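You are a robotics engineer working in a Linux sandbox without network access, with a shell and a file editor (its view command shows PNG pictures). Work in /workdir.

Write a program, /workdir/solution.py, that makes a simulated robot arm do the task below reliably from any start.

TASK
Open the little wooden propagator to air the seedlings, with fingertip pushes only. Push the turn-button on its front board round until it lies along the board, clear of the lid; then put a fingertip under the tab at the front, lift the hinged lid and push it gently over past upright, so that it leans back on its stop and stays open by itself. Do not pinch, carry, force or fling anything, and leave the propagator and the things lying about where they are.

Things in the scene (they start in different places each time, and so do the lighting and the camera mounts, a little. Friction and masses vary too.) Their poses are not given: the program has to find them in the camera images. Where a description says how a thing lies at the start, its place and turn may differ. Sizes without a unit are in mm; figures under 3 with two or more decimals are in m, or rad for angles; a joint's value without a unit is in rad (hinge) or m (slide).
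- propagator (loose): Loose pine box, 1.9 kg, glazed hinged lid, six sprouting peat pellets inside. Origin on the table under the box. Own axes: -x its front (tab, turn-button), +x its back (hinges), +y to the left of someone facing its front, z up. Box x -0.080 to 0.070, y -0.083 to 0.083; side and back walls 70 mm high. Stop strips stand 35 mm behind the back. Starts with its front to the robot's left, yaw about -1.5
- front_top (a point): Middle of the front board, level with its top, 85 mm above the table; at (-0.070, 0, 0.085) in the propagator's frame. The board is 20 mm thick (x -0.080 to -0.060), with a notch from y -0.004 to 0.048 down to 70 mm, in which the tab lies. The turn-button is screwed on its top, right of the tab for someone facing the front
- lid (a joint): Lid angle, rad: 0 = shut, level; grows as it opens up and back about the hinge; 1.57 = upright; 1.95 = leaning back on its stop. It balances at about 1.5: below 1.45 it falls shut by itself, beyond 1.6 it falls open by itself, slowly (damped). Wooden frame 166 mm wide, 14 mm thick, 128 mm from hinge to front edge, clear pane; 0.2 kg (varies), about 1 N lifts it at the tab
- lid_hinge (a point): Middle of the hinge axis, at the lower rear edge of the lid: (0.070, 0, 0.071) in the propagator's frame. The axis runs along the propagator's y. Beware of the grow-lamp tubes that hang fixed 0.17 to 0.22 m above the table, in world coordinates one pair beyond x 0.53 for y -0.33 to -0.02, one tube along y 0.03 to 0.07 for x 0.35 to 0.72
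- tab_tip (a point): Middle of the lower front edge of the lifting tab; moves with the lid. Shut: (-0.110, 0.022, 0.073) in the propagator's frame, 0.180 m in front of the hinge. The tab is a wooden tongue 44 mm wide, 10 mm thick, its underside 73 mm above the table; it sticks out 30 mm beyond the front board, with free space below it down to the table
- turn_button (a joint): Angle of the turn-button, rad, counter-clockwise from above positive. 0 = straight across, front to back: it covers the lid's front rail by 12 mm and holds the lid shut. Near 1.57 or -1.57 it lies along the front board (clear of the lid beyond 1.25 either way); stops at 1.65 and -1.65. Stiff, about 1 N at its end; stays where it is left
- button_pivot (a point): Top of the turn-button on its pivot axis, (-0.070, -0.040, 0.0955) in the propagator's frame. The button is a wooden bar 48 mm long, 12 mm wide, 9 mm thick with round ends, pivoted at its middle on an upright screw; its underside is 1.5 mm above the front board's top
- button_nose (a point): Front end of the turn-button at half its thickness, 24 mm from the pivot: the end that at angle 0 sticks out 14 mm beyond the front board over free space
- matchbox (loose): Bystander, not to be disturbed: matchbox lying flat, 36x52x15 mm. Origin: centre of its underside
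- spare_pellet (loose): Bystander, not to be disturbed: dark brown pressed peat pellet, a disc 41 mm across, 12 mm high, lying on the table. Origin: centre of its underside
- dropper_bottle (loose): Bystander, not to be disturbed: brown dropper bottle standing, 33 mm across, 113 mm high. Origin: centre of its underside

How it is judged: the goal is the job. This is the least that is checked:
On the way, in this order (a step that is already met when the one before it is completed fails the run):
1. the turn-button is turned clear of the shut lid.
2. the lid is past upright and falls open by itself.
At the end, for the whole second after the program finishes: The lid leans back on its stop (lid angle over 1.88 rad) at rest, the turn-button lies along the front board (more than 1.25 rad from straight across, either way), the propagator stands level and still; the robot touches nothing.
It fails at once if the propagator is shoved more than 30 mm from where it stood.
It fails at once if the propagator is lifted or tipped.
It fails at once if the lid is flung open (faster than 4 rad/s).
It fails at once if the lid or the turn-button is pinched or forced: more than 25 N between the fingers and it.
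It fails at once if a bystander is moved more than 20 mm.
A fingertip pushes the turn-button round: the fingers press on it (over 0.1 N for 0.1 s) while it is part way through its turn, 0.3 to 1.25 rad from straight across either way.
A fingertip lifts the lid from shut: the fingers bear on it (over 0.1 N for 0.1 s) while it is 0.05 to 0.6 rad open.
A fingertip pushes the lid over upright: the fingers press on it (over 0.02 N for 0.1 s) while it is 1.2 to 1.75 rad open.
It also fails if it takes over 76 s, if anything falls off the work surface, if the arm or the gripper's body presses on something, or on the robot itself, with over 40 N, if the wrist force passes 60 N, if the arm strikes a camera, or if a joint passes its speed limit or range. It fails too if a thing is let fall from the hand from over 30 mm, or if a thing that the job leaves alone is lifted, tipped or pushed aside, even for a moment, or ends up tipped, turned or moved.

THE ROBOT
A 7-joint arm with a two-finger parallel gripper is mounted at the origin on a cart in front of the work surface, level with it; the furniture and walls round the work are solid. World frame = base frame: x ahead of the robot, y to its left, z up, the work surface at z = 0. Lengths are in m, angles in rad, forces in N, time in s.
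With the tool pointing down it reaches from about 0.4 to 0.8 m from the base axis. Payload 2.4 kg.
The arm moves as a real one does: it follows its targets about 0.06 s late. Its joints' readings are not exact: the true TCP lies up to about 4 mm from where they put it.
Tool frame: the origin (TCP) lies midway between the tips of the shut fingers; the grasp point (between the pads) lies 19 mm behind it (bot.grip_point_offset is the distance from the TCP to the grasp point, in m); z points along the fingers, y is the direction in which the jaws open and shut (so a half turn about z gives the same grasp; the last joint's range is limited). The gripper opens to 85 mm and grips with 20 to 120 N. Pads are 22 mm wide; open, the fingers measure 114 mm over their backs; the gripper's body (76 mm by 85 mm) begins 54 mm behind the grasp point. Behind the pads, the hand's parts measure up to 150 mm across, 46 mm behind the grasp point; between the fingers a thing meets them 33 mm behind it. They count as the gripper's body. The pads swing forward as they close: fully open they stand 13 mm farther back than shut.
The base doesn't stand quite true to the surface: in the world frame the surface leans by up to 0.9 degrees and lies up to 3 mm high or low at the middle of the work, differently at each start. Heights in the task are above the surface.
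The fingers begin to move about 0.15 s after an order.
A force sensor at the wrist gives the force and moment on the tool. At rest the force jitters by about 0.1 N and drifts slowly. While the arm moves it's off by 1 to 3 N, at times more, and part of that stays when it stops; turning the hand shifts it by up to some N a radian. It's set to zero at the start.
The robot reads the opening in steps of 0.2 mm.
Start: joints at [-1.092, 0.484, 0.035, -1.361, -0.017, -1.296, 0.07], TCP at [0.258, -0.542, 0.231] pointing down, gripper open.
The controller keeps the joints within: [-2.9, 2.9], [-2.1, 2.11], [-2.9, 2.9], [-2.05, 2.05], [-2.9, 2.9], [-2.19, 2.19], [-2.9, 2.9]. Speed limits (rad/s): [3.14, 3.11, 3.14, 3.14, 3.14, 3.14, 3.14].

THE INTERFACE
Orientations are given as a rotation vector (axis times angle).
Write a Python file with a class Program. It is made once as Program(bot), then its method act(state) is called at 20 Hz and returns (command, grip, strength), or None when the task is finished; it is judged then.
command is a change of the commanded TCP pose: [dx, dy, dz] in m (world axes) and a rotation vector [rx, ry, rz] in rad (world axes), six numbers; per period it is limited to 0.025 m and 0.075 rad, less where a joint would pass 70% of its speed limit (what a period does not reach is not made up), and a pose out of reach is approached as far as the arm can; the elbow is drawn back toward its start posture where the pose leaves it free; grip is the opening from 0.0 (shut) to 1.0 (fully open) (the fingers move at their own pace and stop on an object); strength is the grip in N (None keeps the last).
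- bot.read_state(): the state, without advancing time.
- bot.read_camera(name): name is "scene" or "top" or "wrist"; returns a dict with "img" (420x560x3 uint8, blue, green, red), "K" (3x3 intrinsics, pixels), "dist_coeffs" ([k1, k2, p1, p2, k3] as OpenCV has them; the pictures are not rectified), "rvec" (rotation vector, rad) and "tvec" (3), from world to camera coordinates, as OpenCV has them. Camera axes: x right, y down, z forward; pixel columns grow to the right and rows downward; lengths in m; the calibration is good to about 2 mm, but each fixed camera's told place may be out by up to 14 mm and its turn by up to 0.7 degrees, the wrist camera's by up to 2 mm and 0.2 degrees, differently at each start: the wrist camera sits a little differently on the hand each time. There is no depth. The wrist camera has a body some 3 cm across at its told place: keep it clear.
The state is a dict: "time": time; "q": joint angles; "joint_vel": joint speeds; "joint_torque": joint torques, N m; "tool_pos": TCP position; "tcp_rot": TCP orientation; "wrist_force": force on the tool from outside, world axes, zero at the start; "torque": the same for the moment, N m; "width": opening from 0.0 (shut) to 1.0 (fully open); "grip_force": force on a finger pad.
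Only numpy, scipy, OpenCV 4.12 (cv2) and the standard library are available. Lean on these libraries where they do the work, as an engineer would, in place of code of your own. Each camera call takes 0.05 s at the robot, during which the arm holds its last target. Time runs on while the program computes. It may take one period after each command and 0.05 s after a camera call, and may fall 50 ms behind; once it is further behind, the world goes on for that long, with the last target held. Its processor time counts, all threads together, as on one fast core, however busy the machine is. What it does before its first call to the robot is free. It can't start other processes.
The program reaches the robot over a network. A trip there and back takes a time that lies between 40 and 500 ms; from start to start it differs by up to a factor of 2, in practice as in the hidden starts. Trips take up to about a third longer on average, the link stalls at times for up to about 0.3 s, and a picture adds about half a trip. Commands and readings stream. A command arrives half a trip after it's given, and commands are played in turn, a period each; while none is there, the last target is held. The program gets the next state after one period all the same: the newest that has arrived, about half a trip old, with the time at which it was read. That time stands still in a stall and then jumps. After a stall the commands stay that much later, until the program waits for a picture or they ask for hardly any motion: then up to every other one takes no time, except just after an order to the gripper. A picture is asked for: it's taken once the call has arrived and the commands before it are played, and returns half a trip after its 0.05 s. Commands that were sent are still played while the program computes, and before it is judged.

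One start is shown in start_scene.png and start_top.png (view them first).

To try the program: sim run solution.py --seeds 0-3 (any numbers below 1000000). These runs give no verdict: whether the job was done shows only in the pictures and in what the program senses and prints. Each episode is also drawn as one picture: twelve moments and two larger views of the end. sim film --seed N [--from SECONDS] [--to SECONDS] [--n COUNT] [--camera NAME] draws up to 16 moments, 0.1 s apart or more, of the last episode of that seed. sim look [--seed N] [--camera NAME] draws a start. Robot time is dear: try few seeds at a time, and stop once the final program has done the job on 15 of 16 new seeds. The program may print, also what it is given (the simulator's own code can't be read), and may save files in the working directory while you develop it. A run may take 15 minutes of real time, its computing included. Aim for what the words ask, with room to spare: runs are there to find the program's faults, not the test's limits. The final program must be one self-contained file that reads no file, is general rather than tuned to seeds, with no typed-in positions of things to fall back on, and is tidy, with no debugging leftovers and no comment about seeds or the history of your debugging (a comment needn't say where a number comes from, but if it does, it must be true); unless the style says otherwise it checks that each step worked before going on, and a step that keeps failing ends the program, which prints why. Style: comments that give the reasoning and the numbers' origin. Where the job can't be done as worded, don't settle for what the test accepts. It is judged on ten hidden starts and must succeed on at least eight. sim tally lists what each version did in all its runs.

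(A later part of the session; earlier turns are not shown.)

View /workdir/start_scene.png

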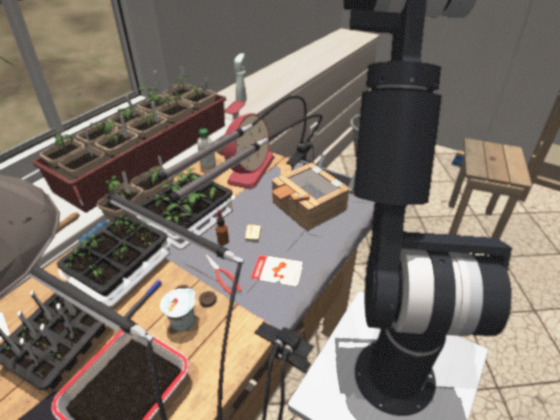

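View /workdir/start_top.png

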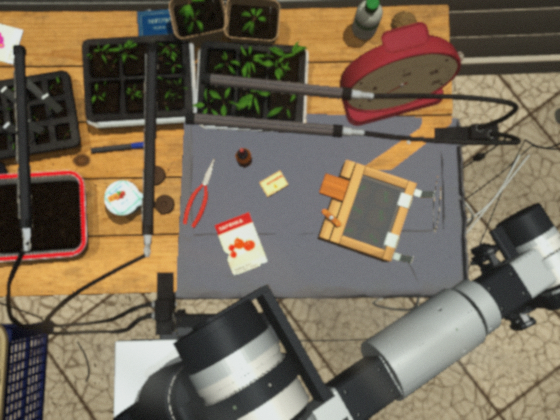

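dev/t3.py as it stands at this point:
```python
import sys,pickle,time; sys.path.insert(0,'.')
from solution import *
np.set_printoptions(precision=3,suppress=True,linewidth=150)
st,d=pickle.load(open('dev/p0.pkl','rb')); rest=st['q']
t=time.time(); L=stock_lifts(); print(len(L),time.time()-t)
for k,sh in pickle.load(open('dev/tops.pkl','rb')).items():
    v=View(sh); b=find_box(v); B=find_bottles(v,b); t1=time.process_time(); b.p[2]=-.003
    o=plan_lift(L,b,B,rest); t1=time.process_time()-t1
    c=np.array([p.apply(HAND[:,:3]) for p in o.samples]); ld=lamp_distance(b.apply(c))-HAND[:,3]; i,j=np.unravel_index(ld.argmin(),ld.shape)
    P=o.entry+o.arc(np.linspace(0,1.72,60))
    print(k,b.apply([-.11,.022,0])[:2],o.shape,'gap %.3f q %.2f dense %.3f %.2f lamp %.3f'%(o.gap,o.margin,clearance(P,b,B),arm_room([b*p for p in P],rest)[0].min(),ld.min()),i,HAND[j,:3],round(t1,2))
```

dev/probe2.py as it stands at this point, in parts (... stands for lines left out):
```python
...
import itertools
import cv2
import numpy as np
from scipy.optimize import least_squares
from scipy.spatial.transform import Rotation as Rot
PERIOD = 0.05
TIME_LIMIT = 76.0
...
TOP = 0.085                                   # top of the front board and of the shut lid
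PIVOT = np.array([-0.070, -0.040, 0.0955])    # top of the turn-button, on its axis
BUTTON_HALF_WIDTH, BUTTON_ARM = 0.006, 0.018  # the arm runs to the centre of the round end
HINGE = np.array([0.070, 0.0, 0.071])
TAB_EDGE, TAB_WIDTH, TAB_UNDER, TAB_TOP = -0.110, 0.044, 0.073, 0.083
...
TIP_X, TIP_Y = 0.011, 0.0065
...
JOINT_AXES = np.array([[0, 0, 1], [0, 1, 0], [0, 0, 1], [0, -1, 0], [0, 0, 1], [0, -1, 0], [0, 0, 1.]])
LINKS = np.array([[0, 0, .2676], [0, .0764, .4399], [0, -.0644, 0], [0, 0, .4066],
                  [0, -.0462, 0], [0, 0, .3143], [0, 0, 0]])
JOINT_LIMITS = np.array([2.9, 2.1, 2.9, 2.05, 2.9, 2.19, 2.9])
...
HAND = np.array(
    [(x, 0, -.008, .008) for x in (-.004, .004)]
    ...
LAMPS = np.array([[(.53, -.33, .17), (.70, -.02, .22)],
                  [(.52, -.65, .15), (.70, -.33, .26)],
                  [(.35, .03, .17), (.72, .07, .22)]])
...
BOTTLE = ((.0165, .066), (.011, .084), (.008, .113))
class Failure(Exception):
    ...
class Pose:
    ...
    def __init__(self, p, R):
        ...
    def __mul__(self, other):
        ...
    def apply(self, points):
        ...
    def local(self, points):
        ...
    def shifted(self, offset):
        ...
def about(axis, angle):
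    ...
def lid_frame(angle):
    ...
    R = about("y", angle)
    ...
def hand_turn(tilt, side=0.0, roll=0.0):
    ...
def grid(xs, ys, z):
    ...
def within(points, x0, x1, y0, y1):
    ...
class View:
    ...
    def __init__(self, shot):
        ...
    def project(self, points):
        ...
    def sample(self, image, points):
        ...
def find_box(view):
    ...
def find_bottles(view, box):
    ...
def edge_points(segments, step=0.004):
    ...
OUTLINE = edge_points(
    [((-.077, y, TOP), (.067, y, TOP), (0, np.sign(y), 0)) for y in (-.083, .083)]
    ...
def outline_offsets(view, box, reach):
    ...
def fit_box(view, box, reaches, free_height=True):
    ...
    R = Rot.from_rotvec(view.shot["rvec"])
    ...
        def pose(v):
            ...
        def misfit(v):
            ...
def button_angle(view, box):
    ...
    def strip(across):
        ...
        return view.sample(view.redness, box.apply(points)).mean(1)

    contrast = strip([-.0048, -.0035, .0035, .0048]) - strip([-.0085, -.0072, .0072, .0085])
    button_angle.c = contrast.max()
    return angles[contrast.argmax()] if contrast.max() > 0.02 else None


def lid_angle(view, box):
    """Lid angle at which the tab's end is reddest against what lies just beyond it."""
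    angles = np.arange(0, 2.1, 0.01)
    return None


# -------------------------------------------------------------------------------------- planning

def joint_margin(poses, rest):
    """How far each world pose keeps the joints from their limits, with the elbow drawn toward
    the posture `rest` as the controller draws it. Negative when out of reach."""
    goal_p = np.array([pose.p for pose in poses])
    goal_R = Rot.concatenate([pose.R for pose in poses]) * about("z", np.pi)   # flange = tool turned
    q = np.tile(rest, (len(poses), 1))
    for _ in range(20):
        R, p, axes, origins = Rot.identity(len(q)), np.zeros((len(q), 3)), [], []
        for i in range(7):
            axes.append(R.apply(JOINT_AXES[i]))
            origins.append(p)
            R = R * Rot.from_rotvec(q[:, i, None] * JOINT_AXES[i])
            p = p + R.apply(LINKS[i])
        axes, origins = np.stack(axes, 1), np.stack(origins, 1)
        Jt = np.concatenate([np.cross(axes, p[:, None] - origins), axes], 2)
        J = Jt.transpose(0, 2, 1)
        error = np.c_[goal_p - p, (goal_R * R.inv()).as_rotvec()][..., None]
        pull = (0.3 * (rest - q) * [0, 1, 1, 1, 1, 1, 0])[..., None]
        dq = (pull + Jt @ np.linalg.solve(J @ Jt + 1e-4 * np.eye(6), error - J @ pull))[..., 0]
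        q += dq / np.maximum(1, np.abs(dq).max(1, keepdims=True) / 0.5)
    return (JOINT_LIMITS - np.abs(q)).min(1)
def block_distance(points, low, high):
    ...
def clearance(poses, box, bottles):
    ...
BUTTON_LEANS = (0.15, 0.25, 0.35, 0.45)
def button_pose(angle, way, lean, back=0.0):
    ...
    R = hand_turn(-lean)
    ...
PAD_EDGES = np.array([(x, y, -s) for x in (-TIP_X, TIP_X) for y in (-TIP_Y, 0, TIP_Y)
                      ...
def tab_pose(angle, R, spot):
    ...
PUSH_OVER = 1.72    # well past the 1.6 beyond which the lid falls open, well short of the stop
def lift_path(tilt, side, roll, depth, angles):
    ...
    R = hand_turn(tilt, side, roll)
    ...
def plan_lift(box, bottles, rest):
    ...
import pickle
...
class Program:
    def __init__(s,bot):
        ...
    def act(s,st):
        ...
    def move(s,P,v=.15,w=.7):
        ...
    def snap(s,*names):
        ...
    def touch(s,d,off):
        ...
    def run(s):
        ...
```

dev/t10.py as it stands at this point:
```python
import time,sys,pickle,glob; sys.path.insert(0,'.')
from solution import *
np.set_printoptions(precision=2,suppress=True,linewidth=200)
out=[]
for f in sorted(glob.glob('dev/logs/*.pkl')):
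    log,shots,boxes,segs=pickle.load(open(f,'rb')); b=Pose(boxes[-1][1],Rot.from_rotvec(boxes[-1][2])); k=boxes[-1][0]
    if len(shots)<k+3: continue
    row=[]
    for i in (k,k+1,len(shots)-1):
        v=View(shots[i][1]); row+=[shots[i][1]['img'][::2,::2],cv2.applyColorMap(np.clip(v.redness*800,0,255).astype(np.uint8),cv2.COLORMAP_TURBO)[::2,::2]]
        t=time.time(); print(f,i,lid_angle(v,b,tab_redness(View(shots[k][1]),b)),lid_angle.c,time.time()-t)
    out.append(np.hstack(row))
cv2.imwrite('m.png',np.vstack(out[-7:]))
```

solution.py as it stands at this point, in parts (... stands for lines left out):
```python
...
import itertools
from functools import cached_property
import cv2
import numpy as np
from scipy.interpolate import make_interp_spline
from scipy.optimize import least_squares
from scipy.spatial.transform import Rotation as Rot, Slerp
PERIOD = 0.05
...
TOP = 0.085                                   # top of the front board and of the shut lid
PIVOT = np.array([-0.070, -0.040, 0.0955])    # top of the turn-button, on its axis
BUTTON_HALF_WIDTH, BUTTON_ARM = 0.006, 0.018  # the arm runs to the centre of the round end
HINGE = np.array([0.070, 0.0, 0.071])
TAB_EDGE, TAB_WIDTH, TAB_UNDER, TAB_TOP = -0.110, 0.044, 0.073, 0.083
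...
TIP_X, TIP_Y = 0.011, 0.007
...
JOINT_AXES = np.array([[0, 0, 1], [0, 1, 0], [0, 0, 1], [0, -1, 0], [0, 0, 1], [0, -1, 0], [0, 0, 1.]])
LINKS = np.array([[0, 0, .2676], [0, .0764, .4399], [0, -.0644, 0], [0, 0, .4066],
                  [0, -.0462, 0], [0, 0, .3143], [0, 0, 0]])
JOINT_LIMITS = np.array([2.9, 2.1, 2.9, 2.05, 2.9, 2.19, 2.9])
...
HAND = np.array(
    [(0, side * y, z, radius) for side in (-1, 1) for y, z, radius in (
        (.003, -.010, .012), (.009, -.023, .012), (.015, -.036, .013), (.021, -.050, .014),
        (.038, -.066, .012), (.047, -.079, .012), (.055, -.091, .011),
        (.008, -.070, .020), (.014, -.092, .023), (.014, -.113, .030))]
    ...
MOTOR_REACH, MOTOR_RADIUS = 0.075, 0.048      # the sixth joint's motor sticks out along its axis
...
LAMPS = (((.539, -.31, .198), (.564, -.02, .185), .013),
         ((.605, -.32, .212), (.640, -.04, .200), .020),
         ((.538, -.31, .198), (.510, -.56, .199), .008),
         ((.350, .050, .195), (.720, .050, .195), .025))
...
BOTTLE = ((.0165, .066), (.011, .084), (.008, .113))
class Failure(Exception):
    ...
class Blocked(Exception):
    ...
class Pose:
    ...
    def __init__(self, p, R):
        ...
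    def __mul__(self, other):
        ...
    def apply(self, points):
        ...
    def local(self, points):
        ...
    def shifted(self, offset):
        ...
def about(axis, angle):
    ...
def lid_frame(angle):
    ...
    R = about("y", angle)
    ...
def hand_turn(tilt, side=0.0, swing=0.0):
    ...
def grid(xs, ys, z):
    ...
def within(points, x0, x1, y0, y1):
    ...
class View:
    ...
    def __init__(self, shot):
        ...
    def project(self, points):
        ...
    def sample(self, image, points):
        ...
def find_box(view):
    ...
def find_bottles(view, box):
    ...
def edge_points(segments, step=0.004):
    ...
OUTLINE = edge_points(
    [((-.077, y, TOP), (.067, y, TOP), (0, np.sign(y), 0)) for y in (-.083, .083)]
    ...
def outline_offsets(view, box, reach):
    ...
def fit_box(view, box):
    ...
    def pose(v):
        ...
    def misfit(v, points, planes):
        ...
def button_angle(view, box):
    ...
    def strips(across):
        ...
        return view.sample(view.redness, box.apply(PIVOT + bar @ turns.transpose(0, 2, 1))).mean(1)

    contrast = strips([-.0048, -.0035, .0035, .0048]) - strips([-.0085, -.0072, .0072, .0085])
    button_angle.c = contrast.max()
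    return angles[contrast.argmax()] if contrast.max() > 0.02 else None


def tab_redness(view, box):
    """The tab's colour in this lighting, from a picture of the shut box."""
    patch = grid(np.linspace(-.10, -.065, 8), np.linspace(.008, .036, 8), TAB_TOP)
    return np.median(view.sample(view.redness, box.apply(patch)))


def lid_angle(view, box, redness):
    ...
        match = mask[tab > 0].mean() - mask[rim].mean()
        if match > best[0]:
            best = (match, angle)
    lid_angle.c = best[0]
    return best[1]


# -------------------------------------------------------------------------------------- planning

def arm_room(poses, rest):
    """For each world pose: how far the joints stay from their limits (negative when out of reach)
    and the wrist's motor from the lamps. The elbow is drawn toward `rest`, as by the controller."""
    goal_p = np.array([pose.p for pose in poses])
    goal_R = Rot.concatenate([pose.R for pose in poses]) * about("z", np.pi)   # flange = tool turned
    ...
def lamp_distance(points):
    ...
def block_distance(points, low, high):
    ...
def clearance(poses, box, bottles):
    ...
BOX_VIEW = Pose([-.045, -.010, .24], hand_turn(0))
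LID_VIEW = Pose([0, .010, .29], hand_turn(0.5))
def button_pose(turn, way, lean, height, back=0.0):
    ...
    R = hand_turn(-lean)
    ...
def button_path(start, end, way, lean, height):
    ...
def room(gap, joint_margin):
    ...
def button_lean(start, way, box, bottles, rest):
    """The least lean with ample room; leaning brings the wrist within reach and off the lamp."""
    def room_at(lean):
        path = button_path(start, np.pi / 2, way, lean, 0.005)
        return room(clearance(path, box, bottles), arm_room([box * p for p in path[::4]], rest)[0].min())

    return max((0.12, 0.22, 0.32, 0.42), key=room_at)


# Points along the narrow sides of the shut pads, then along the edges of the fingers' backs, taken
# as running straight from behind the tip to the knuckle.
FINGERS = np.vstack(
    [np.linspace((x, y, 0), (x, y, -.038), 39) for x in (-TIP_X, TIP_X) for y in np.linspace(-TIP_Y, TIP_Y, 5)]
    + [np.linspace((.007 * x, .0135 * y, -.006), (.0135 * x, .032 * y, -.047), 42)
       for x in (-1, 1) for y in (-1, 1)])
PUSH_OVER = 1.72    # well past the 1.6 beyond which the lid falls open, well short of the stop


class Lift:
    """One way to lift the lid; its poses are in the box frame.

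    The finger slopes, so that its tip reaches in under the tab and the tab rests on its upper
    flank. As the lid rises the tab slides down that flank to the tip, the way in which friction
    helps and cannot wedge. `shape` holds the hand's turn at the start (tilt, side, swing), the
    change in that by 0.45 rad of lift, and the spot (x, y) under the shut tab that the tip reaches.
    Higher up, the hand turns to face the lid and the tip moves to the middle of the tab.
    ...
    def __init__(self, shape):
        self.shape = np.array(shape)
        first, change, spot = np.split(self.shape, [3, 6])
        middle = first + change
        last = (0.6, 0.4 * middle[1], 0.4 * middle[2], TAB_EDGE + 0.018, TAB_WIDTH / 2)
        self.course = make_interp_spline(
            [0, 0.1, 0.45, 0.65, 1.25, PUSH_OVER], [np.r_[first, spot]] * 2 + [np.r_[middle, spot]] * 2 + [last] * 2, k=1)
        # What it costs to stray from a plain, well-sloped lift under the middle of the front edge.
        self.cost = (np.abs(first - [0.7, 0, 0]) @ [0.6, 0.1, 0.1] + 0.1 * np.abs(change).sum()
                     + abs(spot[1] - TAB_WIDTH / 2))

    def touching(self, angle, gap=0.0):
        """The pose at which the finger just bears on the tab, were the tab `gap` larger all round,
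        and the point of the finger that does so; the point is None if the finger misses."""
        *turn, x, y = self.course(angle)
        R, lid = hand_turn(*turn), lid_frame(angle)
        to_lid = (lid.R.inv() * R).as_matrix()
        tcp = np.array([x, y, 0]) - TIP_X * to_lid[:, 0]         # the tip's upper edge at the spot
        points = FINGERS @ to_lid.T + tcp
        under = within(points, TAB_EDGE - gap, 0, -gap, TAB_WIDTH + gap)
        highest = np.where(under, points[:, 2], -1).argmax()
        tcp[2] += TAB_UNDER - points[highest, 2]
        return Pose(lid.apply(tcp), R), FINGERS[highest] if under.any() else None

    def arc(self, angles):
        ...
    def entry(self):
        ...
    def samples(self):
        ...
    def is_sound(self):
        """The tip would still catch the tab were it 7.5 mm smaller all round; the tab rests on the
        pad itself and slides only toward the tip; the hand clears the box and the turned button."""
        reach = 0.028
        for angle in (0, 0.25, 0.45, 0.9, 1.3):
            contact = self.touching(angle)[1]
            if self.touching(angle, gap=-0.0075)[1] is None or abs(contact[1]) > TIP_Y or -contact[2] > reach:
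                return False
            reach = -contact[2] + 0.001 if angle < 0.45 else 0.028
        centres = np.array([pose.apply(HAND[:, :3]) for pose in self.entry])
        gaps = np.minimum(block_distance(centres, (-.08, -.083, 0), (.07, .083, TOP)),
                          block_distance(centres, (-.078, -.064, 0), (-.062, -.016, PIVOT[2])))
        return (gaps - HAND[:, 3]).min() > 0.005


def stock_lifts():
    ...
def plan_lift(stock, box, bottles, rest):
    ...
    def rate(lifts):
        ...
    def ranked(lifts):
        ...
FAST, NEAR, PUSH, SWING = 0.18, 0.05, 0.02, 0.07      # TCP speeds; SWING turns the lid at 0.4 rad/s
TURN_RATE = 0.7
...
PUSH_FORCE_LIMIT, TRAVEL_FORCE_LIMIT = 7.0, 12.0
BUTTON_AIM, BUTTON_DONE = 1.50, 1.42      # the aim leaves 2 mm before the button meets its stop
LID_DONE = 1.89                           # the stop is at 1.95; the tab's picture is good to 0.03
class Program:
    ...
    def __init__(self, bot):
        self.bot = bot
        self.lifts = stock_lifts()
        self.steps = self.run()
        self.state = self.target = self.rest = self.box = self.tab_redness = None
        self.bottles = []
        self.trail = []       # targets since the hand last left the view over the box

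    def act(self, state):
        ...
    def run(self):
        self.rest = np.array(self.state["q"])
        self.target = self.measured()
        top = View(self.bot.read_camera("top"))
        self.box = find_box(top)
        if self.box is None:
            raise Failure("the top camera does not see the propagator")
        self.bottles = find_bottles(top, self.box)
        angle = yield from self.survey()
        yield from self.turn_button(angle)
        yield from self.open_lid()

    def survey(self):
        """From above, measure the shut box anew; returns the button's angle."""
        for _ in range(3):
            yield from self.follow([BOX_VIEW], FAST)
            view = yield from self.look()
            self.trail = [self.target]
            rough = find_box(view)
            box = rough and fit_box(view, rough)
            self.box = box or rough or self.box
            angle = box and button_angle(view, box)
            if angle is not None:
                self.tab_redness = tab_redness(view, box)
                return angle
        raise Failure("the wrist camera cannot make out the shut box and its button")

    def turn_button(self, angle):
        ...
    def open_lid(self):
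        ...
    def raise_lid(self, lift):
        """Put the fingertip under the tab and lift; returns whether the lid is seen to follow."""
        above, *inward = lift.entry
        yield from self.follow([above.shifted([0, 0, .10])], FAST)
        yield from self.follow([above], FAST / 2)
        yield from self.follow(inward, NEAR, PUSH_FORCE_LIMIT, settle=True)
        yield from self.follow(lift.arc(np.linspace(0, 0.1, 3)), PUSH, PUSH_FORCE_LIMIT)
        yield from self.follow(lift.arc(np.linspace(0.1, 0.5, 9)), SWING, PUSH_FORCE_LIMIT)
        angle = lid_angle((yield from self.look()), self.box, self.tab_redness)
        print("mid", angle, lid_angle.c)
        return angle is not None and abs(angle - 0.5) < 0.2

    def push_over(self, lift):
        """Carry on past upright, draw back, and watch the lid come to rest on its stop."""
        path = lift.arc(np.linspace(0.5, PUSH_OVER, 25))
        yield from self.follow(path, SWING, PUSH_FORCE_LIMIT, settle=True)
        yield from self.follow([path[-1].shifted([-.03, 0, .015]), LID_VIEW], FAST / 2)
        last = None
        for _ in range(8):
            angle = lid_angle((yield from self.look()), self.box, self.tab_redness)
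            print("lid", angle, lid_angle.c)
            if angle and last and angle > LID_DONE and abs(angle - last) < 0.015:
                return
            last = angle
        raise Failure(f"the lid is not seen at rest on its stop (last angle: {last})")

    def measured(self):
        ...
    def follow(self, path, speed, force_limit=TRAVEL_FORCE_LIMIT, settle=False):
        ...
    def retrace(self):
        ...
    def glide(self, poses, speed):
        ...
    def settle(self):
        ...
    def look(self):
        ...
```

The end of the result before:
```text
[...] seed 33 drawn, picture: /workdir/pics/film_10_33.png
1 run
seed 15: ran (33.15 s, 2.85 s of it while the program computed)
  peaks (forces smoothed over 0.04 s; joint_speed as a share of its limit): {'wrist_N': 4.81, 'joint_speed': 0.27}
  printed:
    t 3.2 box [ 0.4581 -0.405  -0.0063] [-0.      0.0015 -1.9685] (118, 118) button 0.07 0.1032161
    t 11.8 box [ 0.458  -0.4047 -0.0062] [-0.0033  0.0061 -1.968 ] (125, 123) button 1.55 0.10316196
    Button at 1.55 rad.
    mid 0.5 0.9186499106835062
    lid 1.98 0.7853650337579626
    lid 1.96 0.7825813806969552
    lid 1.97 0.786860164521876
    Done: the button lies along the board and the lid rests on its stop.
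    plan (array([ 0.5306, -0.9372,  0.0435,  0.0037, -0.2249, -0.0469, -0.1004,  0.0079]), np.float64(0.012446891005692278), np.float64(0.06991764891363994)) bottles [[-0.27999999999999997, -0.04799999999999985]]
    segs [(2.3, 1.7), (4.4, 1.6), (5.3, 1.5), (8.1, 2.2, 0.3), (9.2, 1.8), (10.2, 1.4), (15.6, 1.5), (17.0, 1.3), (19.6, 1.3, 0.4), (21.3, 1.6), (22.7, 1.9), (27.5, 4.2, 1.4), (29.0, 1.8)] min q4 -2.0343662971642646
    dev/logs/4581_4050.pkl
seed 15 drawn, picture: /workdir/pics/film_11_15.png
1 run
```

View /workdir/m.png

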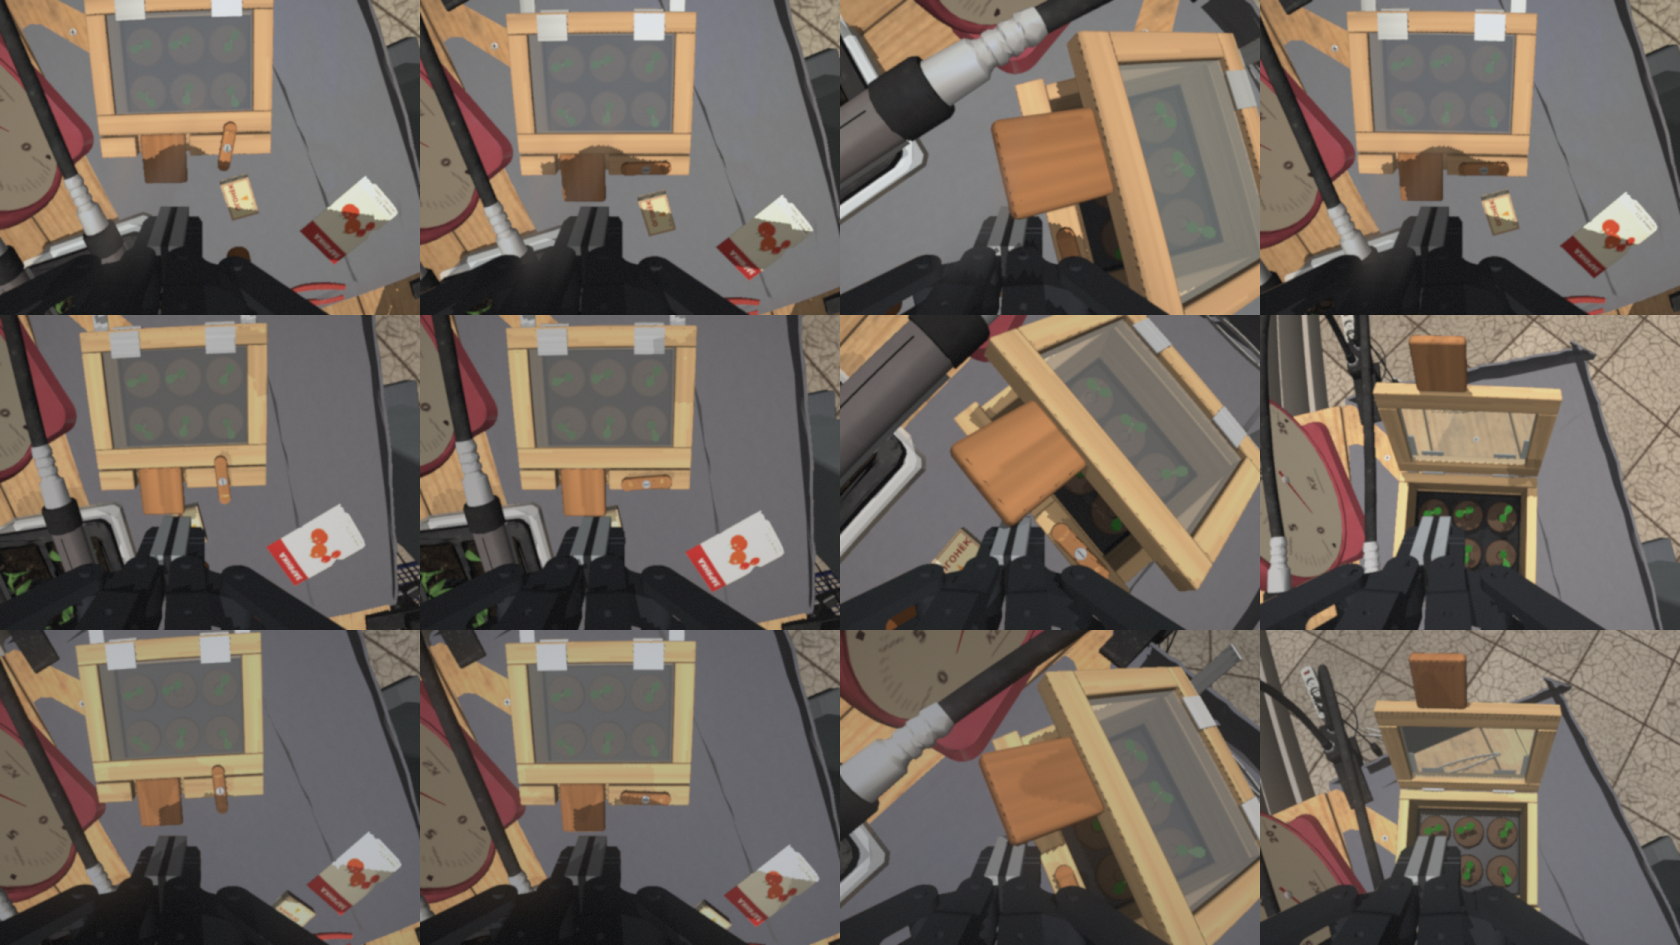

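```bash
cd /workdir; cat > dev/t11.py <<'E'
import sys,pickle,glob; sys.path.insert(0,'.')
from solution import *
np.set_printoptions(precision=3,suppress=True,linewidth=200)
for f,a in (('4641_3375',-2),('4581_4050',-2)):
    log,shots,boxes,segs=pickle.load(open(f'dev/logs/{f}.pkl','rb')); b=Pose(boxes[-1][1],Rot.from_rotvec(boxes[-1][2])); print(f)
    for st,t in log[segs[a][0]:segs[a][1]:3]:
        P=Pose(st['tool_pos'],Rot.from_rotvec(st['tcp_rot'])); p=b.local(P.apply([.011,0,0]))-HINGE; ang=np.arctan2(p[2],-p[0])
        lid=np.array([(x,.083,z) for x in np.linspace(-.058,.07,20) for z in (.071,.085)]+[(x,.044,z) for x in np.linspace(-.11,-.06,8) for z in (.073,.083)])
        print('%.2f ang %.2f'%(st['time'],ang),b.R.inv().apply(st['wrist_force']).round(1),'hand-lamp %.3f lid-lamp %.3f'%((lamp_distance(P.apply(HAND[:,:3]))-HAND[:,3]).min(),lamp_distance(b.apply(lid_frame(ang).apply(lid))).min()))
log,shots,boxes,segs=pickle.load(open('dev/logs/4567_3731.pkl','rb')); b=Pose(boxes[1][1],Rot.from_rotvec(boxes[1][2]))
v=View(shots[2][1]); print(tab_redness(v,b),v.bgr[230:255,200:235].mean((0,1)),View(shots[3][1]).redness[170:230,230:330].mean(),View(shots[3][1]).bgr[170:230,230:330].mean((0,1)))
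for st,t in log[segs[9][0]:segs[11][0]+20:3]: print('%.2f'%st['time'],b.local(st['tool_pos']),b.R.inv().apply(st['wrist_force']).round(1))
E
python3 dev/t11.py
```

```text
4641_3375
23.77 ang 0.45 [-0.6 -1.2 -0.8] hand-lamp 0.025 lid-lamp 0.031
23.91 ang 0.45 [-0.8 -1.2 -0.7] hand-lamp 0.025 lid-lamp 0.031
24.05 ang 0.45 [-1.2 -1.8 -1. ] hand-lamp 0.025 lid-lamp 0.031
24.21 ang 0.49 [ 0.2 -1.5 -1.9] hand-lamp 0.027 lid-lamp 0.027
24.35 ang 0.55 [ 0.  -1.5 -1.3] hand-lamp 0.029 lid-lamp 0.019
24.48 ang 0.60 [ 0.4 -1.2 -1.5] hand-lamp 0.032 lid-lamp 0.013
24.66 ang 0.68 [-2.2 -4.   0.1] hand-lamp 0.034 lid-lamp 0.008
24.80 ang 0.74 [ 0.5 -3.1 -0.6] hand-lamp 0.033 lid-lamp 0.007
24.93 ang 0.79 [-1.8 -4.1 -0.3] hand-lamp 0.033 lid-lamp 0.007
25.12 ang 0.87 [-1.8 -4.6  0.1] hand-lamp 0.033 lid-lamp 0.009
25.26 ang 0.93 [-0.8 -1.8 -0.3] hand-lamp 0.032 lid-lamp 0.012
25.42 ang 1.00 [-0.5 -0.9 -0.3] hand-lamp 0.032 lid-lamp 0.013
25.57 ang 1.06 [-1.3 -0.6 -1.3] hand-lamp 0.032 lid-lamp 0.010
25.72 ang 1.12 [-1.1 -0.9 -0.5] hand-lamp 0.034 lid-lamp 0.008
25.87 ang 1.18 [-1.8  0.1 -0. ] hand-lamp 0.035 lid-lamp 0.005
25.98 ang 1.23 [-0.7 -0.5 -0.6] hand-lamp 0.035 lid-lamp 0.004
26.16 ang 1.30 [-1.2  0.9 -1.4] hand-lamp 0.036 lid-lamp 0.002
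26.31 ang 1.37 [-1.2 -0.2 -1.3] hand-lamp 0.039 lid-lamp 0.001
26.46 ang 1.44 [-0.6 -0.4 -0.7] hand-lamp 0.041 lid-lamp 0.000
26.60 ang 1.50 [-0.8 -0.7 -1.5] hand-lamp 0.042 lid-lamp -0.000
26.77 ang 1.57 [-0.6  0.7 -0.2] hand-lamp 0.043 lid-lamp -0.001
26.90 ang 1.62 [ 0.1  0.5 -0.5] hand-lamp 0.044 lid-lamp -0.001
27.06 ang 1.69 [-0.7 -0.2 -0.6] hand-lamp 0.044 lid-lamp -0.000
27.21 ang 1.72 [-0.2  0.  -0.5] hand-lamp 0.044 lid-lamp -0.000
27.32 ang 1.72 [-0.6 -0.2 -0.7] hand-lamp 0.044 lid-lamp -0.000
27.52 ang 1.72 [-0.4 -0.4 -0.6] hand-lamp 0.043 lid-lamp -0.000
27.65 ang 1.72 [-0.3 -0.2 -0.3] hand-lamp 0.043 lid-lamp -0.000
27.79 ang 1.72 [-0.4 -0.2 -0.6] hand-lamp 0.043 lid-lamp -0.000
27.97 ang 1.72 [-0.4 -0.2 -0.4] hand-lamp 0.044 lid-lamp -0.000
4581_4050
23.66 ang 0.45 [-0.3 -1.9 -0.6] hand-lamp 0.021 lid-lamp 0.036
23.82 ang 0.45 [-0.5 -1.8 -0.7] hand-lamp 0.021 lid-lamp 0.036
23.96 ang 0.45 [-0.8 -1.7 -0.8] hand-lamp 0.021 lid-lamp 0.036
24.12 ang 0.49 [-1.9 -1.3 -0.1] hand-lamp 0.023 lid-lamp 0.030
24.27 ang 0.55 [ 0.8 -1.3 -2. ] hand-lamp 0.025 lid-lamp 0.021
24.40 ang 0.61 [ 1.1 -2.  -1.3] hand-lamp 0.028 lid-lamp 0.013
24.57 ang 0.68 [-2.  -4.4  0.5] hand-lamp 0.029 lid-lamp 0.006
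24.72 ang 0.74 [-0.9 -3.8 -1.1] hand-lamp 0.030 lid-lamp 0.003
24.82 ang 0.78 [-0.6 -4.5 -1.3] hand-lamp 0.030 lid-lamp 0.004
25.00 ang 0.86 [-1.4 -4.6 -0.2] hand-lamp 0.030 lid-lamp 0.006
25.17 ang 0.93 [-0.3 -0.8 -0.6] hand-lamp 0.030 lid-lamp 0.010
25.28 ang 0.98 [-1.2 -1.  -0.3] hand-lamp 0.030 lid-lamp 0.013
25.47 ang 1.05 [-1.1 -0.7  0. ] hand-lamp 0.032 lid-lamp 0.009
25.62 ang 1.11 [-0.3 -0.6 -0.4] hand-lamp 0.033 lid-lamp 0.006
25.76 ang 1.16 [-0.2 -0.2 -0.6] hand-lamp 0.034 lid-lamp 0.003
25.92 ang 1.23 [-0.4 -0.4  0.1] hand-lamp 0.036 lid-lamp 0.001
26.07 ang 1.31 [-0.2  0.2  0.2] hand-lamp 0.040 lid-lamp -0.000
26.22 ang 1.36 [-0.3  0.1 -0.7] hand-lamp 0.044 lid-lamp 0.000
26.35 ang 1.41 [-0.3  0.2 -0.1] hand-lamp 0.046 lid-lamp 0.001
26.48 ang 1.46 [ 0.   0.2 -0.3] hand-lamp 0.049 lid-lamp 0.001
26.67 ang 1.54 [ 0.  -0.1 -0.1] hand-lamp 0.052 lid-lamp 0.002
26.82 ang 1.61 [-0.3  0.5 -0.2] hand-lamp 0.055 lid-lamp 0.004
26.97 ang 1.67 [-0.2  0.3  0. ] hand-lamp 0.057 lid-lamp 0.006
27.11 ang 1.71 [ 0.4 -0.   0.2] hand-lamp 0.059 lid-lamp 0.008
27.23 ang 1.72 [0.  0.  0.2] hand-lamp 0.059 lid-lamp 0.008
27.41 ang 1.71 [-0.1  0.1  0. ] hand-lamp 0.058 lid-lamp 0.008
27.54 ang 1.71 [-0.1  0.1 -0. ] hand-lamp 0.058 lid-lamp 0.008
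0.13257056 [55.074 72.441 95.889] 0.17858125 [ 77.882 119.712 173.954]
19.69 [-0.107 -0.     0.036] [-0.2 -0.  -0.1]
19.84 [-0.108 -0.     0.036] [-0.   0.1 -0.1]
19.99 [-0.108 -0.     0.036] [ 0.   0.1 -0.1]
20.12 [-0.108  0.     0.037] [-0.3  0.1 -0.4]
20.27 [-0.108 -0.001  0.038] [-0.2  0.  -0.4]
20.43 [-0.108 -0.     0.042] [-0.2 -0.1 -0.1]
20.58 [-0.108 -0.     0.046] [-0.3 -0.5 -0.6]
20.70 [-0.108 -0.     0.048] [ 0.1 -0.3 -0.7]
20.89 [-0.108 -0.     0.052] [-0.3 -0.3 -0.9]
21.00 [-0.108 -0.001  0.054] [ 0.  -0.6 -1.7]
21.18 [-0.108 -0.     0.057] [-0.  -0.4 -1.3]
21.32 [-0.108 -0.     0.06 ] [ 0.2 -0.3 -1.6]
21.48 [-0.108 -0.     0.063] [ 0.2 -0.6 -1.5]
21.64 [-0.108 -0.     0.066] [ 0.3 -0.7 -1.2]
21.79 [-0.108 -0.     0.067] [ 0.1 -1.3 -2.1]
21.94 [-0.108  0.     0.071] [ 0.8 -0.8 -1.5]
22.09 [-0.107 -0.     0.08 ] [ 0.1 -0.8 -1.7]
22.23 [-0.106  0.     0.09 ] [ 0.5 -1.1 -1.8]
22.39 [-0.103 -0.     0.101] [ 0.7 -0.  -1.3]
22.53 [-0.101 -0.     0.11 ] [-0.2 -0.5 -1.2]
22.69 [-0.097 -0.001  0.12 ] [-0.3  0.1 -1.2]
22.82 [-0.094 -0.002  0.127] [-0.5 -0.8 -1.5]
22.98 [-0.09  -0.002  0.135] [-0.8 -2.2 -0.4]
23.11 [-0.09  -0.002  0.137] [ 0.5 -2.  -1.4]
23.27 [-0.09  -0.002  0.138] [ 1.6 -2.  -2.1]
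23.43 [-0.09  -0.002  0.137] [ 1.4 -2.3 -2. ]
23.59 [-0.09  -0.002  0.137] [ 1.3 -2.8 -2.1]
24.24 [-0.09  -0.002  0.137] [ 0.9 -3.3 -1.7]
24.36 [-0.09  -0.002  0.137] [ 1.4 -3.4 -1.9]
24.53 [-0.092 -0.001  0.134] [ 0.5 -3.2 -1.6]
24.69 [-0.096  0.     0.125] [-1.7 -1.5 -1.3]
24.84 [-0.1   -0.     0.115] [-0.1 -0.3 -0.5]
25.00 [-0.104 -0.001  0.104] [-0.2 -0.3 -0. ]
25.03 [-0.105 -0.001  0.101] [-0.  -0.7 -0.4]
25.30 [-0.108 -0.001  0.087] [ 0.  -0.3 -0.9]
25.43 [-0.108 -0.     0.081] [-3.4 -2.9 -1. ]
25.59 [-0.11   0.     0.069] [-2.1 -3.  -0.7]
25.73 [-0.11   0.001  0.059] [-2.8 -2.6 -0.6]
25.89 [-0.108  0.002  0.05 ] [-0.4 -0.5 -0.4]
26.02 [-0.107  0.001  0.04 ] [-0.2  0.4 -0.1]
26.19 [-0.11  -0.003  0.041] [-0.7  0.6 -1.4]
26.32 [-0.113 -0.006  0.052] [-0.4 -0.2 -0.1]
26.48 [-0.116 -0.009  0.062] [ 0.3  0.4 -0.3]
26.64 [-0.119 -0.013  0.072] [ 0.3  0.1 -0.1]
26.79 [-0.122 -0.016  0.081] [-0.7  0.1  0.1]
26.94 [-0.125 -0.02   0.091] [-0.4 -0.  -0.2]
27.08 [-0.127 -0.023  0.1  ] [-0.5  0.4  0. ]
27.24 [-0.127 -0.025  0.11 ] [ 0.2  0.7 -0.3]
27.39 [-0.127 -0.024  0.121] [-0.4 -0.5 -0.3]
27.54 [-0.127 -0.023  0.132] [-0.1  0.2 -0.4]
27.67 [-0.127 -0.023  0.14 ] [ 0.1  0.1 -0.7]
27.83 [-0.127 -0.023  0.152] [ 0.2 -0.1 -0.2]
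27.98 [-0.127 -0.023  0.162] [-0.1  0.6 -0.2]
28.14 [-0.127 -0.023  0.173] [ 0.2  0.2 -0.6]
28.28 [-0.127 -0.023  0.183] [-0.3  0.7 -0.1]
28.45 [-0.127 -0.023  0.195] [-0.3  0.1 -0.2]
28.59 [-0.124 -0.024  0.203] [-0.2 -0.1 -1.4]
28.73 [-0.116 -0.021  0.208] [ 0.1  0.6 -0.1]
28.89 [-0.107 -0.02   0.212] [-0.8 -0.4  0.4]
29.03 [-0.099 -0.019  0.216] [-0.4 -0.  -0.5]
29.20 [-0.089 -0.017  0.22 ] [-0.3 -0.9 -0.2]
29.34 [-0.081 -0.016  0.224] [-0.6 -0.5 -0.7]
29.49 [-0.073 -0.015  0.228] [0.2 0.1 0.3]
29.64 [-0.065 -0.013  0.232] [-0.3 -0.1 -0.7]
29.77 [-0.057 -0.012  0.236] [ 0.   0.8 -0.5]
29.95 [-0.048 -0.011  0.241] [ 0.7  0.6 -0.5]
30.09 [-0.044 -0.01   0.242] [0.8 0.5 0.2]
30.24 [-0.045 -0.009  0.241] [-0.1  0.4 -0.2]
30.38 [-0.046 -0.01   0.24 ] [ 0.   0.2 -0.2]
30.54 [-0.046 -0.01   0.24 ] [ 0.3  0.3 -0.2]
33.14 [-0.045 -0.01   0.24 ] [ 0.1  0.1 -0.1]
```

```bash
cd /workdir; python3 - <<'E'
s=open('solution.py').read()
def rep(a,b):
    global s
    assert s.count(a)==1,a
    s=s.replace(a,b)
def cut(a,b,new):
    global s
    i=s.index(a); j=s.index(b,i) if b else len(s)
    s=s[:i]+new+s[j:]
cut('def tab_redness','# -------------------------------------------------------------------------------------- planning','''def lid_angle(view, box):
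    """Lid angle at which the tab's silhouette stands out best as redder than the rim round it;
    None if it stands out nowhere. Shade alters the tab's redness, so several levels are tried."""
    corners = np.array(list(itertools.product((TAB_EDGE, -.06), (0, TAB_WIDTH), (TAB_UNDER, TAB_TOP))))
    levels = np.arange(0.09, 0.20, 0.015)[:, None]
    height, width = view.redness.shape
    best = (0.45, None)       # share of the tab above a level less share of the rim; a match is 0.8
    lid_angle.all = []
    for angle in np.arange(0, 2.1, 0.01):
        uv = view.project(box.apply(lid_frame(angle).apply(corners)))
        if not within(uv.mean(0), 0, width, 0, height):
            continue
        hull = cv2.convexHull(uv.round().astype(np.int32))
        tab = cv2.fillConvexPoly(np.zeros((height, width), np.uint8), hull, 1)
        rim = cv2.dilate(tab, np.ones((13, 13), np.uint8)) > tab
        match = ((view.redness[tab > 0] > levels).mean(1) - (view.redness[rim] > levels).mean(1)).max()
        lid_angle.all.append((angle, match))
        if match > best[0]:
            best = (match, angle)
    lid_angle.c = best[0]
    return best[1]


''')
rep("                self.tab_redness = tab_redness(view, box)\n","")
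rep("self.box = self.tab_redness = None","self.box = None")
s=s.replace(", self.box, self.tab_redness)",", self.box)")
cut('''        last = (0.6, 0.4''','''        # What it costs''','''        last, deeper = (0.6, 0.4 * middle[1], 0.4 * middle[2]), (TAB_EDGE + 0.018, spot[1])
        self.turn = make_interp_spline([0, 0.1, 0.45, 0.6, 1.15, 2], [first, first, middle, middle, last, last], k=1)
        self.spot = make_interp_spline([0, 1.0, 1.4, 2], [spot, spot, deeper, deeper], k=1)
''')
rep('''        *turn, x, y = self.course(angle)
        R, lid = hand_turn(*turn), lid_frame(angle)''','''        R, lid = hand_turn(*self.turn(angle)), lid_frame(angle)''')
rep("np.array([x, y, 0]) - TIP_X * to_lid[:, 0]         #","np.r_[self.spot(angle), 0] - TIP_X * to_lid[:, 0]      #")
rep("Higher up, the hand turns to face the lid and the tip moves to the middle of the tab.","Higher up the hand turns to face the lid, and once the tab lies on the tip that moves deeper.")
rep('''        for angle in (0, 0.25, 0.45, 0.9, 1.3):''','''        for angle in (0, 0.25, 0.45, 0.7, 1.0, 1.4):''')
rep("reach = -contact[2] + 0.001 if angle < 0.45 else 0.028","reach = -contact[2] + 0.0005")
rep("abs(angle - last) < 0.015","abs(angle - last) < 0.025")
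open('solution.py','w').write(s)
E
cat > dev/t10.py <<'E'
import time,sys,pickle,glob; sys.path.insert(0,'.')
from solution import *
for f in sorted(glob.glob('dev/logs/*.pkl')):
    log,shots,boxes,segs=pickle.load(open(f,'rb')); o=[]
    for i in range(1,len(shots)):
        k,p,r=[x for x in boxes if x[0]<=i][-1] if i>=boxes[0][0] else boxes[0]; b=Pose(p,Rot.from_rotvec(r))
        t=time.time(); a=lid_angle(View(shots[i][1]),b); t=time.time()-t; A=np.array(lid_angle.all); far=A[abs(A[:,0]-(a or 0))>.3,1]
        o.append('%s(%.2f/%.2f)'%(a if a is None else round(a,2),lid_angle.c,far.max() if len(far) else 0))
    print(f[9:],*o,round(t,2))
E
python3 dev/t10.py;  OMP_NUM_THREADS=1 python3 dev/t3.py | cut -c1-200
```

```text
4071_3381.pkl 0.0(0.77/0.25) 0.0(0.78/0.38) 0.0(0.78/0.42) 0.51(0.86/0.24) 1.95(0.89/0.39) 1.95(0.88/0.35) 0.18
4291_3558.pkl 0.0(0.89/0.33) 0.02(0.89/0.34) 0.51(0.88/0.25) 1.95(0.88/0.44) 1.95(0.87/0.46) 0.19
4320_3700.pkl 0.0(0.92/0.29) 0.0(0.92/0.36) 0.5(0.93/0.15) 1.96(0.87/0.22) 1.97(0.87/0.22) 0.18
4567_3731.pkl 0.01(0.84/0.40) 0.0(0.84/0.28) 0.49(0.95/0.24) 0.0(0.85/0.29) 0.5(0.95/0.44) 0.0(0.84/0.28) 0.16
4581_4050.pkl 0.0(0.89/0.34) 0.0(0.89/0.31) 0.5(0.90/0.24) 1.97(0.79/0.05) 1.96(0.79/0.04) 1.97(0.79/0.05) 0.2
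4641_3375.pkl 0.0(0.90/0.27) 0.0(0.90/0.36) 0.52(0.83/0.29) 1.98(0.79/0.23) 1.99(0.79/0.22) 0.19
223 1.1537754535675049
1 [ 0.441 -0.187] [ 0.38  -0.4    0.36   0.     0.     0.    -0.099  0.008] gap 0.016 q 0.16 dense 0.016 0.16 lamp 0.021 15 [ 0.    -0.055 -0.091] 0.35
2 [ 0.465 -0.265] [ 0.6   -0.4    0.24   0.     0.     0.    -0.099  0.008] gap 0.019 q 0.09 dense 0.019 0.09 lamp 0.019 2 [ 0.    -0.055 -0.091] 0.34
3 [ 0.4   -0.256] [ 0.45   0.     0.48   0.     0.     0.    -0.1    0.022] gap 0.026 q 0.17 dense 0.037 0.17 lamp 0.029 16 [ 0.    -0.055 -0.091] 0.34
4 [ 0.422 -0.219] [ 0.45   0.     0.24   0.     0.     0.    -0.1    0.032] gap 0.027 q 0.10 dense 0.028 0.10 lamp 0.027 15 [ 0.    -0.055 -0.091] 0.36
5 [ 0.404 -0.273] [ 0.6    0.     0.24   0.     0.     0.    -0.1    0.022] gap 0.028 q 0.15 dense 0.037 0.15 lamp 0.028 15 [ 0.    -0.055 -0.091] 0.34
6 [ 0.368 -0.255] [ 0.6    0.4    0.24   0.     0.     0.    -0.099  0.036] gap 0.029 q 0.15 dense 0.044 0.15 lamp 0.036 15 [ 0.    -0.055 -0.091] 0.34
10 [ 0.438 -0.222] [ 0.52   0.     0.     0.     0.     0.    -0.1    0.012] gap 0.022 q 0.13 dense 0.024 0.13 lamp 0.022 15 [ 0.    -0.055 -0.091] 0.36
11 [ 0.453 -0.235] [ 0.355 -1.038  0.485 -0.139  0.033  0.082 -0.102  0.008] gap 0.012 q 0.08 dense 0.012 0.08 lamp 0.027 1 [ 0.081  0.019 -0.143] 4.35
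12 [ 0.398 -0.241] [ 0.6    0.4    0.     0.     0.     0.    -0.099  0.036] gap 0.023 q 0.13 dense 0.030 0.13 lamp 0.027 15 [ 0.    -0.055 -0.091] 0.35
13 [ 0.452 -0.286] [ 0.6   -0.4    0.36   0.     0.     0.    -0.099  0.008] gap 0.026 q 0.10 dense 0.026 0.09 lamp 0.026 16 [ 0.    -0.055 -0.091] 0.32
14 [ 0.421 -0.253] [ 0.52   0.     0.36   0.     0.     0.    -0.1    0.022] gap 0.022 q 0.11 dense 0.025 0.11 lamp 0.025 11 [ 0.    -0.003 -0.01 ] 0.38
15 [ 0.519 -0.305] [ 0.524 -0.981  0.067 -0.055 -0.371  0.091 -0.102  0.01 ] gap 0.012 q 0.07 dense 0.012 0.07 lamp 0.012 15 [ 0.    -0.055 -0.091] 3.61
16 [ 0.437 -0.225] [ 0.45   0.     0.24   0.     0.     0.    -0.1    0.022] gap 0.021 q 0.12 dense 0.022 0.12 lamp 0.021 15 [ 0.    -0.055 -0.091] 0.33
17 [ 0.427 -0.265] [ 0.52   0.     0.36   0.     0.     0.    -0.1    0.012] gap 0.026 q 0.11 dense 0.026 0.11 lamp 0.026 11 [ 0.    -0.003 -0.01 ] 0.34
18 [ 0.394 -0.261] [ 0.6    0.4    0.     0.     0.     0.    -0.099  0.036] gap 0.033 q 0.10 dense 0.037 0.10 lamp 0.033 15 [ 0.    -0.055 -0.091] 0.33
19 [ 0.519 -0.275] [ 0.485 -1.026  0.122 -0.035 -0.119 -0.175 -0.099  0.007] gap 0.011 q 0.07 dense 0.011 0.07 lamp 0.011 1 [ 0.081  0.019 -0.143] 4.03
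20 [ 0.449 -0.237] [ 0.52   0.     0.     0.     0.     0.    -0.1    0.022] gap 0.018 q 0.09 dense 0.017 0.09 lamp 0.018 6 [ 0.    -0.055 -0.091] 0.34
21 [ 0.425 -0.281] [ 0.7    0.     0.24   0.     0.     0.    -0.1    0.012] gap 0.020 q 0.15 dense 0.030 0.15 lamp 0.021 16 [ 0.    -0.055 -0.091] 0.34
22 [ 0.455 -0.255] [ 0.38   0.     0.     0.     0.     0.    -0.1    0.012] gap 0.021 q 0.11 dense 0.021 0.11 lamp 0.021 6 [ 0.    -0.055 -0.091] 0.35
23 [ 0.477 -0.292] [ 0.418 -0.084 -0.22  -0.043  0.108 -0.109 -0.101  0.008] gap 0.015 q 0.09 dense 0.014 0.09 lamp 0.015 5 [ 0.    -0.055 -0.091] 1.69
24 [ 0.492 -0.27 ] [ 0.569 -0.928  0.357 -0.069 -0.055 -0.066 -0.101  0.014] gap 0.013 q 0.08 dense 0.013 0.08 lamp 0.013 16 [ 0.    -0.055 -0.091] 4.47
25 [ 0.451 -0.258] [ 0.6    0.     0.12   0.     0.     0.    -0.1    0.012] gap 0.020 q 0.09 dense 0.019 0.09 lamp 0.020 2 [ 0.    -0.055 -0.091] 0.34
26 [ 0.494 -0.295] [ 0.41  -0.471  0.071 -0.066 -0.062 -0.159 -0.1    0.008] gap 0.018 q 0.09 dense 0.018 0.09 lamp 0.018 6 [ 0.    -0.055 -0.091] 2.18
27 [ 0.434 -0.288] [ 0.7    0.     0.12   0.     0.     0.    -0.1    0.012] gap 0.025 q 0.11 dense 0.029 0.10 lamp 0.025 15 [ 0.    -0.055 -0.091] 0.34
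28 [ 0.454 -0.255] [ 0.6    0.     0.12   0.     0.     0.    -0.1    0.012] gap 0.017 q 0.10 dense 0.017 0.10 lamp 0.017 2 [ 0.    -0.055 -0.091] 0.36
29 [ 0.453 -0.201] [ 0.38   0.     0.     0.     0.     0.    -0.1    0.012] gap 0.023 q 0.10 dense 0.023 0.10 lamp 0.023 0 [ 0.    -0.055 -0.091] 0.35
30 [ 0.477 -0.284] [ 0.45 -0.8   0.36  0.    0.    0.   -0.1   0.01] gap 0.015 q 0.14 dense 0.016 0.14 lamp 0.015 15 [ 0.    -0.055 -0.091] 0.34
31 [ 0.452 -0.246] [ 0.38   0.     0.12   0.     0.     0.    -0.1    0.012] gap 0.022 q 0.10 dense 0.022 0.09 lamp 0.022 11 [ 0.    -0.003 -0.01 ] 0.34
32 [ 0.391 -0.261] [ 0.52   0.     0.36   0.     0.     0.    -0.1    0.022] gap 0.034 q 0.16 dense 0.044 0.16 lamp 0.034 16 [ 0.    -0.055 -0.091] 0.34
33 [ 0.507 -0.229] [ 0.453 -0.849  0.197 -0.035 -0.094 -0.084 -0.099  0.007] gap 0.013 q 0.07 dense 0.014 0.07 lamp 0.013 15 [ 0.    -0.055 -0.091] 4.11
34 [ 0.439 -0.15 ] [ 0.347 -0.008  0.145 -0.028  0.002 -0.074 -0.102  0.011] gap 0.016 q 0.08 dense 0.016 0.08 lamp 0.034 15 [ 0.    -0.055 -0.091] 1.64
35 [ 0.413 -0.277] [ 0.6    0.     0.24   0.     0.     0.    -0.1    0.022] gap 0.024 q 0.15 dense 0.033 0.15 lamp 0.024 15 [ 0.    -0.055 -0.091] 0.34
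36 [ 0.478 -0.279] [ 0.371 -0.029 -0.062  0.061 -0.138 -0.034 -0.1    0.013] gap 0.015 q 0.08 dense 0.015 0.08 lamp 0.015 6 [ 0.    -0.055 -0.091] 0.83
37 [ 0.465 -0.257] [ 0.45  -0.4    0.12   0.     0.     0.    -0.099  0.008] gap 0.022 q 0.10 dense 0.021 0.10 lamp 0.022 15 [ 0.    -0.055 -0.091] 0.34
38 [ 0.418 -0.235] [ 0.52   0.8   -0.12   0.     0.     0.    -0.1    0.034] gap 0.022 q 0.12 dense 0.022 0.12 lamp 0.022 0 [ 0.    -0.055 -0.091] 0.34
39 [ 0.388 -0.276] [ 0.52   0.4    0.12   0.     0.     0.    -0.099  0.036] gap 0.020 q 0.18 dense 0.020 0.18 lamp 0.024 15 [ 0.    -0.055 -0.091] 0.34
40 [ 0.471 -0.237] [ 0.52  -0.4    0.12   0.     0.     0.    -0.099  0.008] gap 0.017 q 0.09 dense 0.017 0.09 lamp 0.017 15 [ 0.    -0.055 -0.091] 0.34
41 [ 0.349 -0.274] [ 0.7    1.2   -0.12   0.     0.     0.    -0.103  0.033] gap 0.039 q 0.17 dense 0.039 0.14 lamp 0.039 0 [ 0.     0.    -0.162] 0.33
42 [ 0.394 -0.259] [ 0.6    0.     0.24   0.     0.     0.    -0.1    0.032] gap 0.025 q 0.10 dense 0.044 0.10 lamp 0.037 15 [ 0.    -0.055 -0.091] 0.34
43 [ 0.411 -0.247] [ 0.45   0.     0.48   0.     0.     0.    -0.1    0.012] gap 0.016 q 0.11 dense 0.024 0.11 lamp 0.024 11 [ 0.    -0.003 -0.01 ] 0.33
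44 [ 0.446 -0.241] [ 0.331  0.02   0.054 -0.163  0.09  -0.13  -0.102  0.035] gap 0.007 q 0.17 dense 0.007 0.17 lamp 0.007 0 [ 0.    -0.055 -0.091] 3.78
45 [ 0.447 -0.293] [ 0.6   -0.4    0.24   0.     0.     0.    -0.099  0.008] gap 0.024 q 0.11 dense 0.029 0.11 lamp 0.024 15 [ 0.    -0.055 -0.091] 0.34
46 [ 0.412 -0.267] [ 0.52   0.     0.36   0.     0.     0.    -0.1    0.022] gap 0.031 q 0.12 dense 0.033 0.12 lamp 0.031 16 [ 0.    -0.055 -0.091] 0.34
47 [ 0.455 -0.288] [ 0.45   0.     0.     0.     0.     0.    -0.1    0.012] gap 0.019 q 0.11 dense 0.018 0.11 lamp 0.019 6 [ 0.    -0.055 -0.091] 0.38
48 [ 0.448 -0.219] [ 0.45   0.     0.12   0.     0.     0.    -0.1    0.012] gap 0.024 q 0.10 dense 0.025 0.10 lamp 0.024 15 [ 0.    -0.055 -0.091] 0.35
49 [ 0.464 -0.262] [ 0.45  -0.4    0.24   0.     0.     0.    -0.099  0.008] gap 0.022 q 0.11 dense 0.022 0.10 lamp 0.022 2 [ 0.    -0.055 -0.091] 0.35
```

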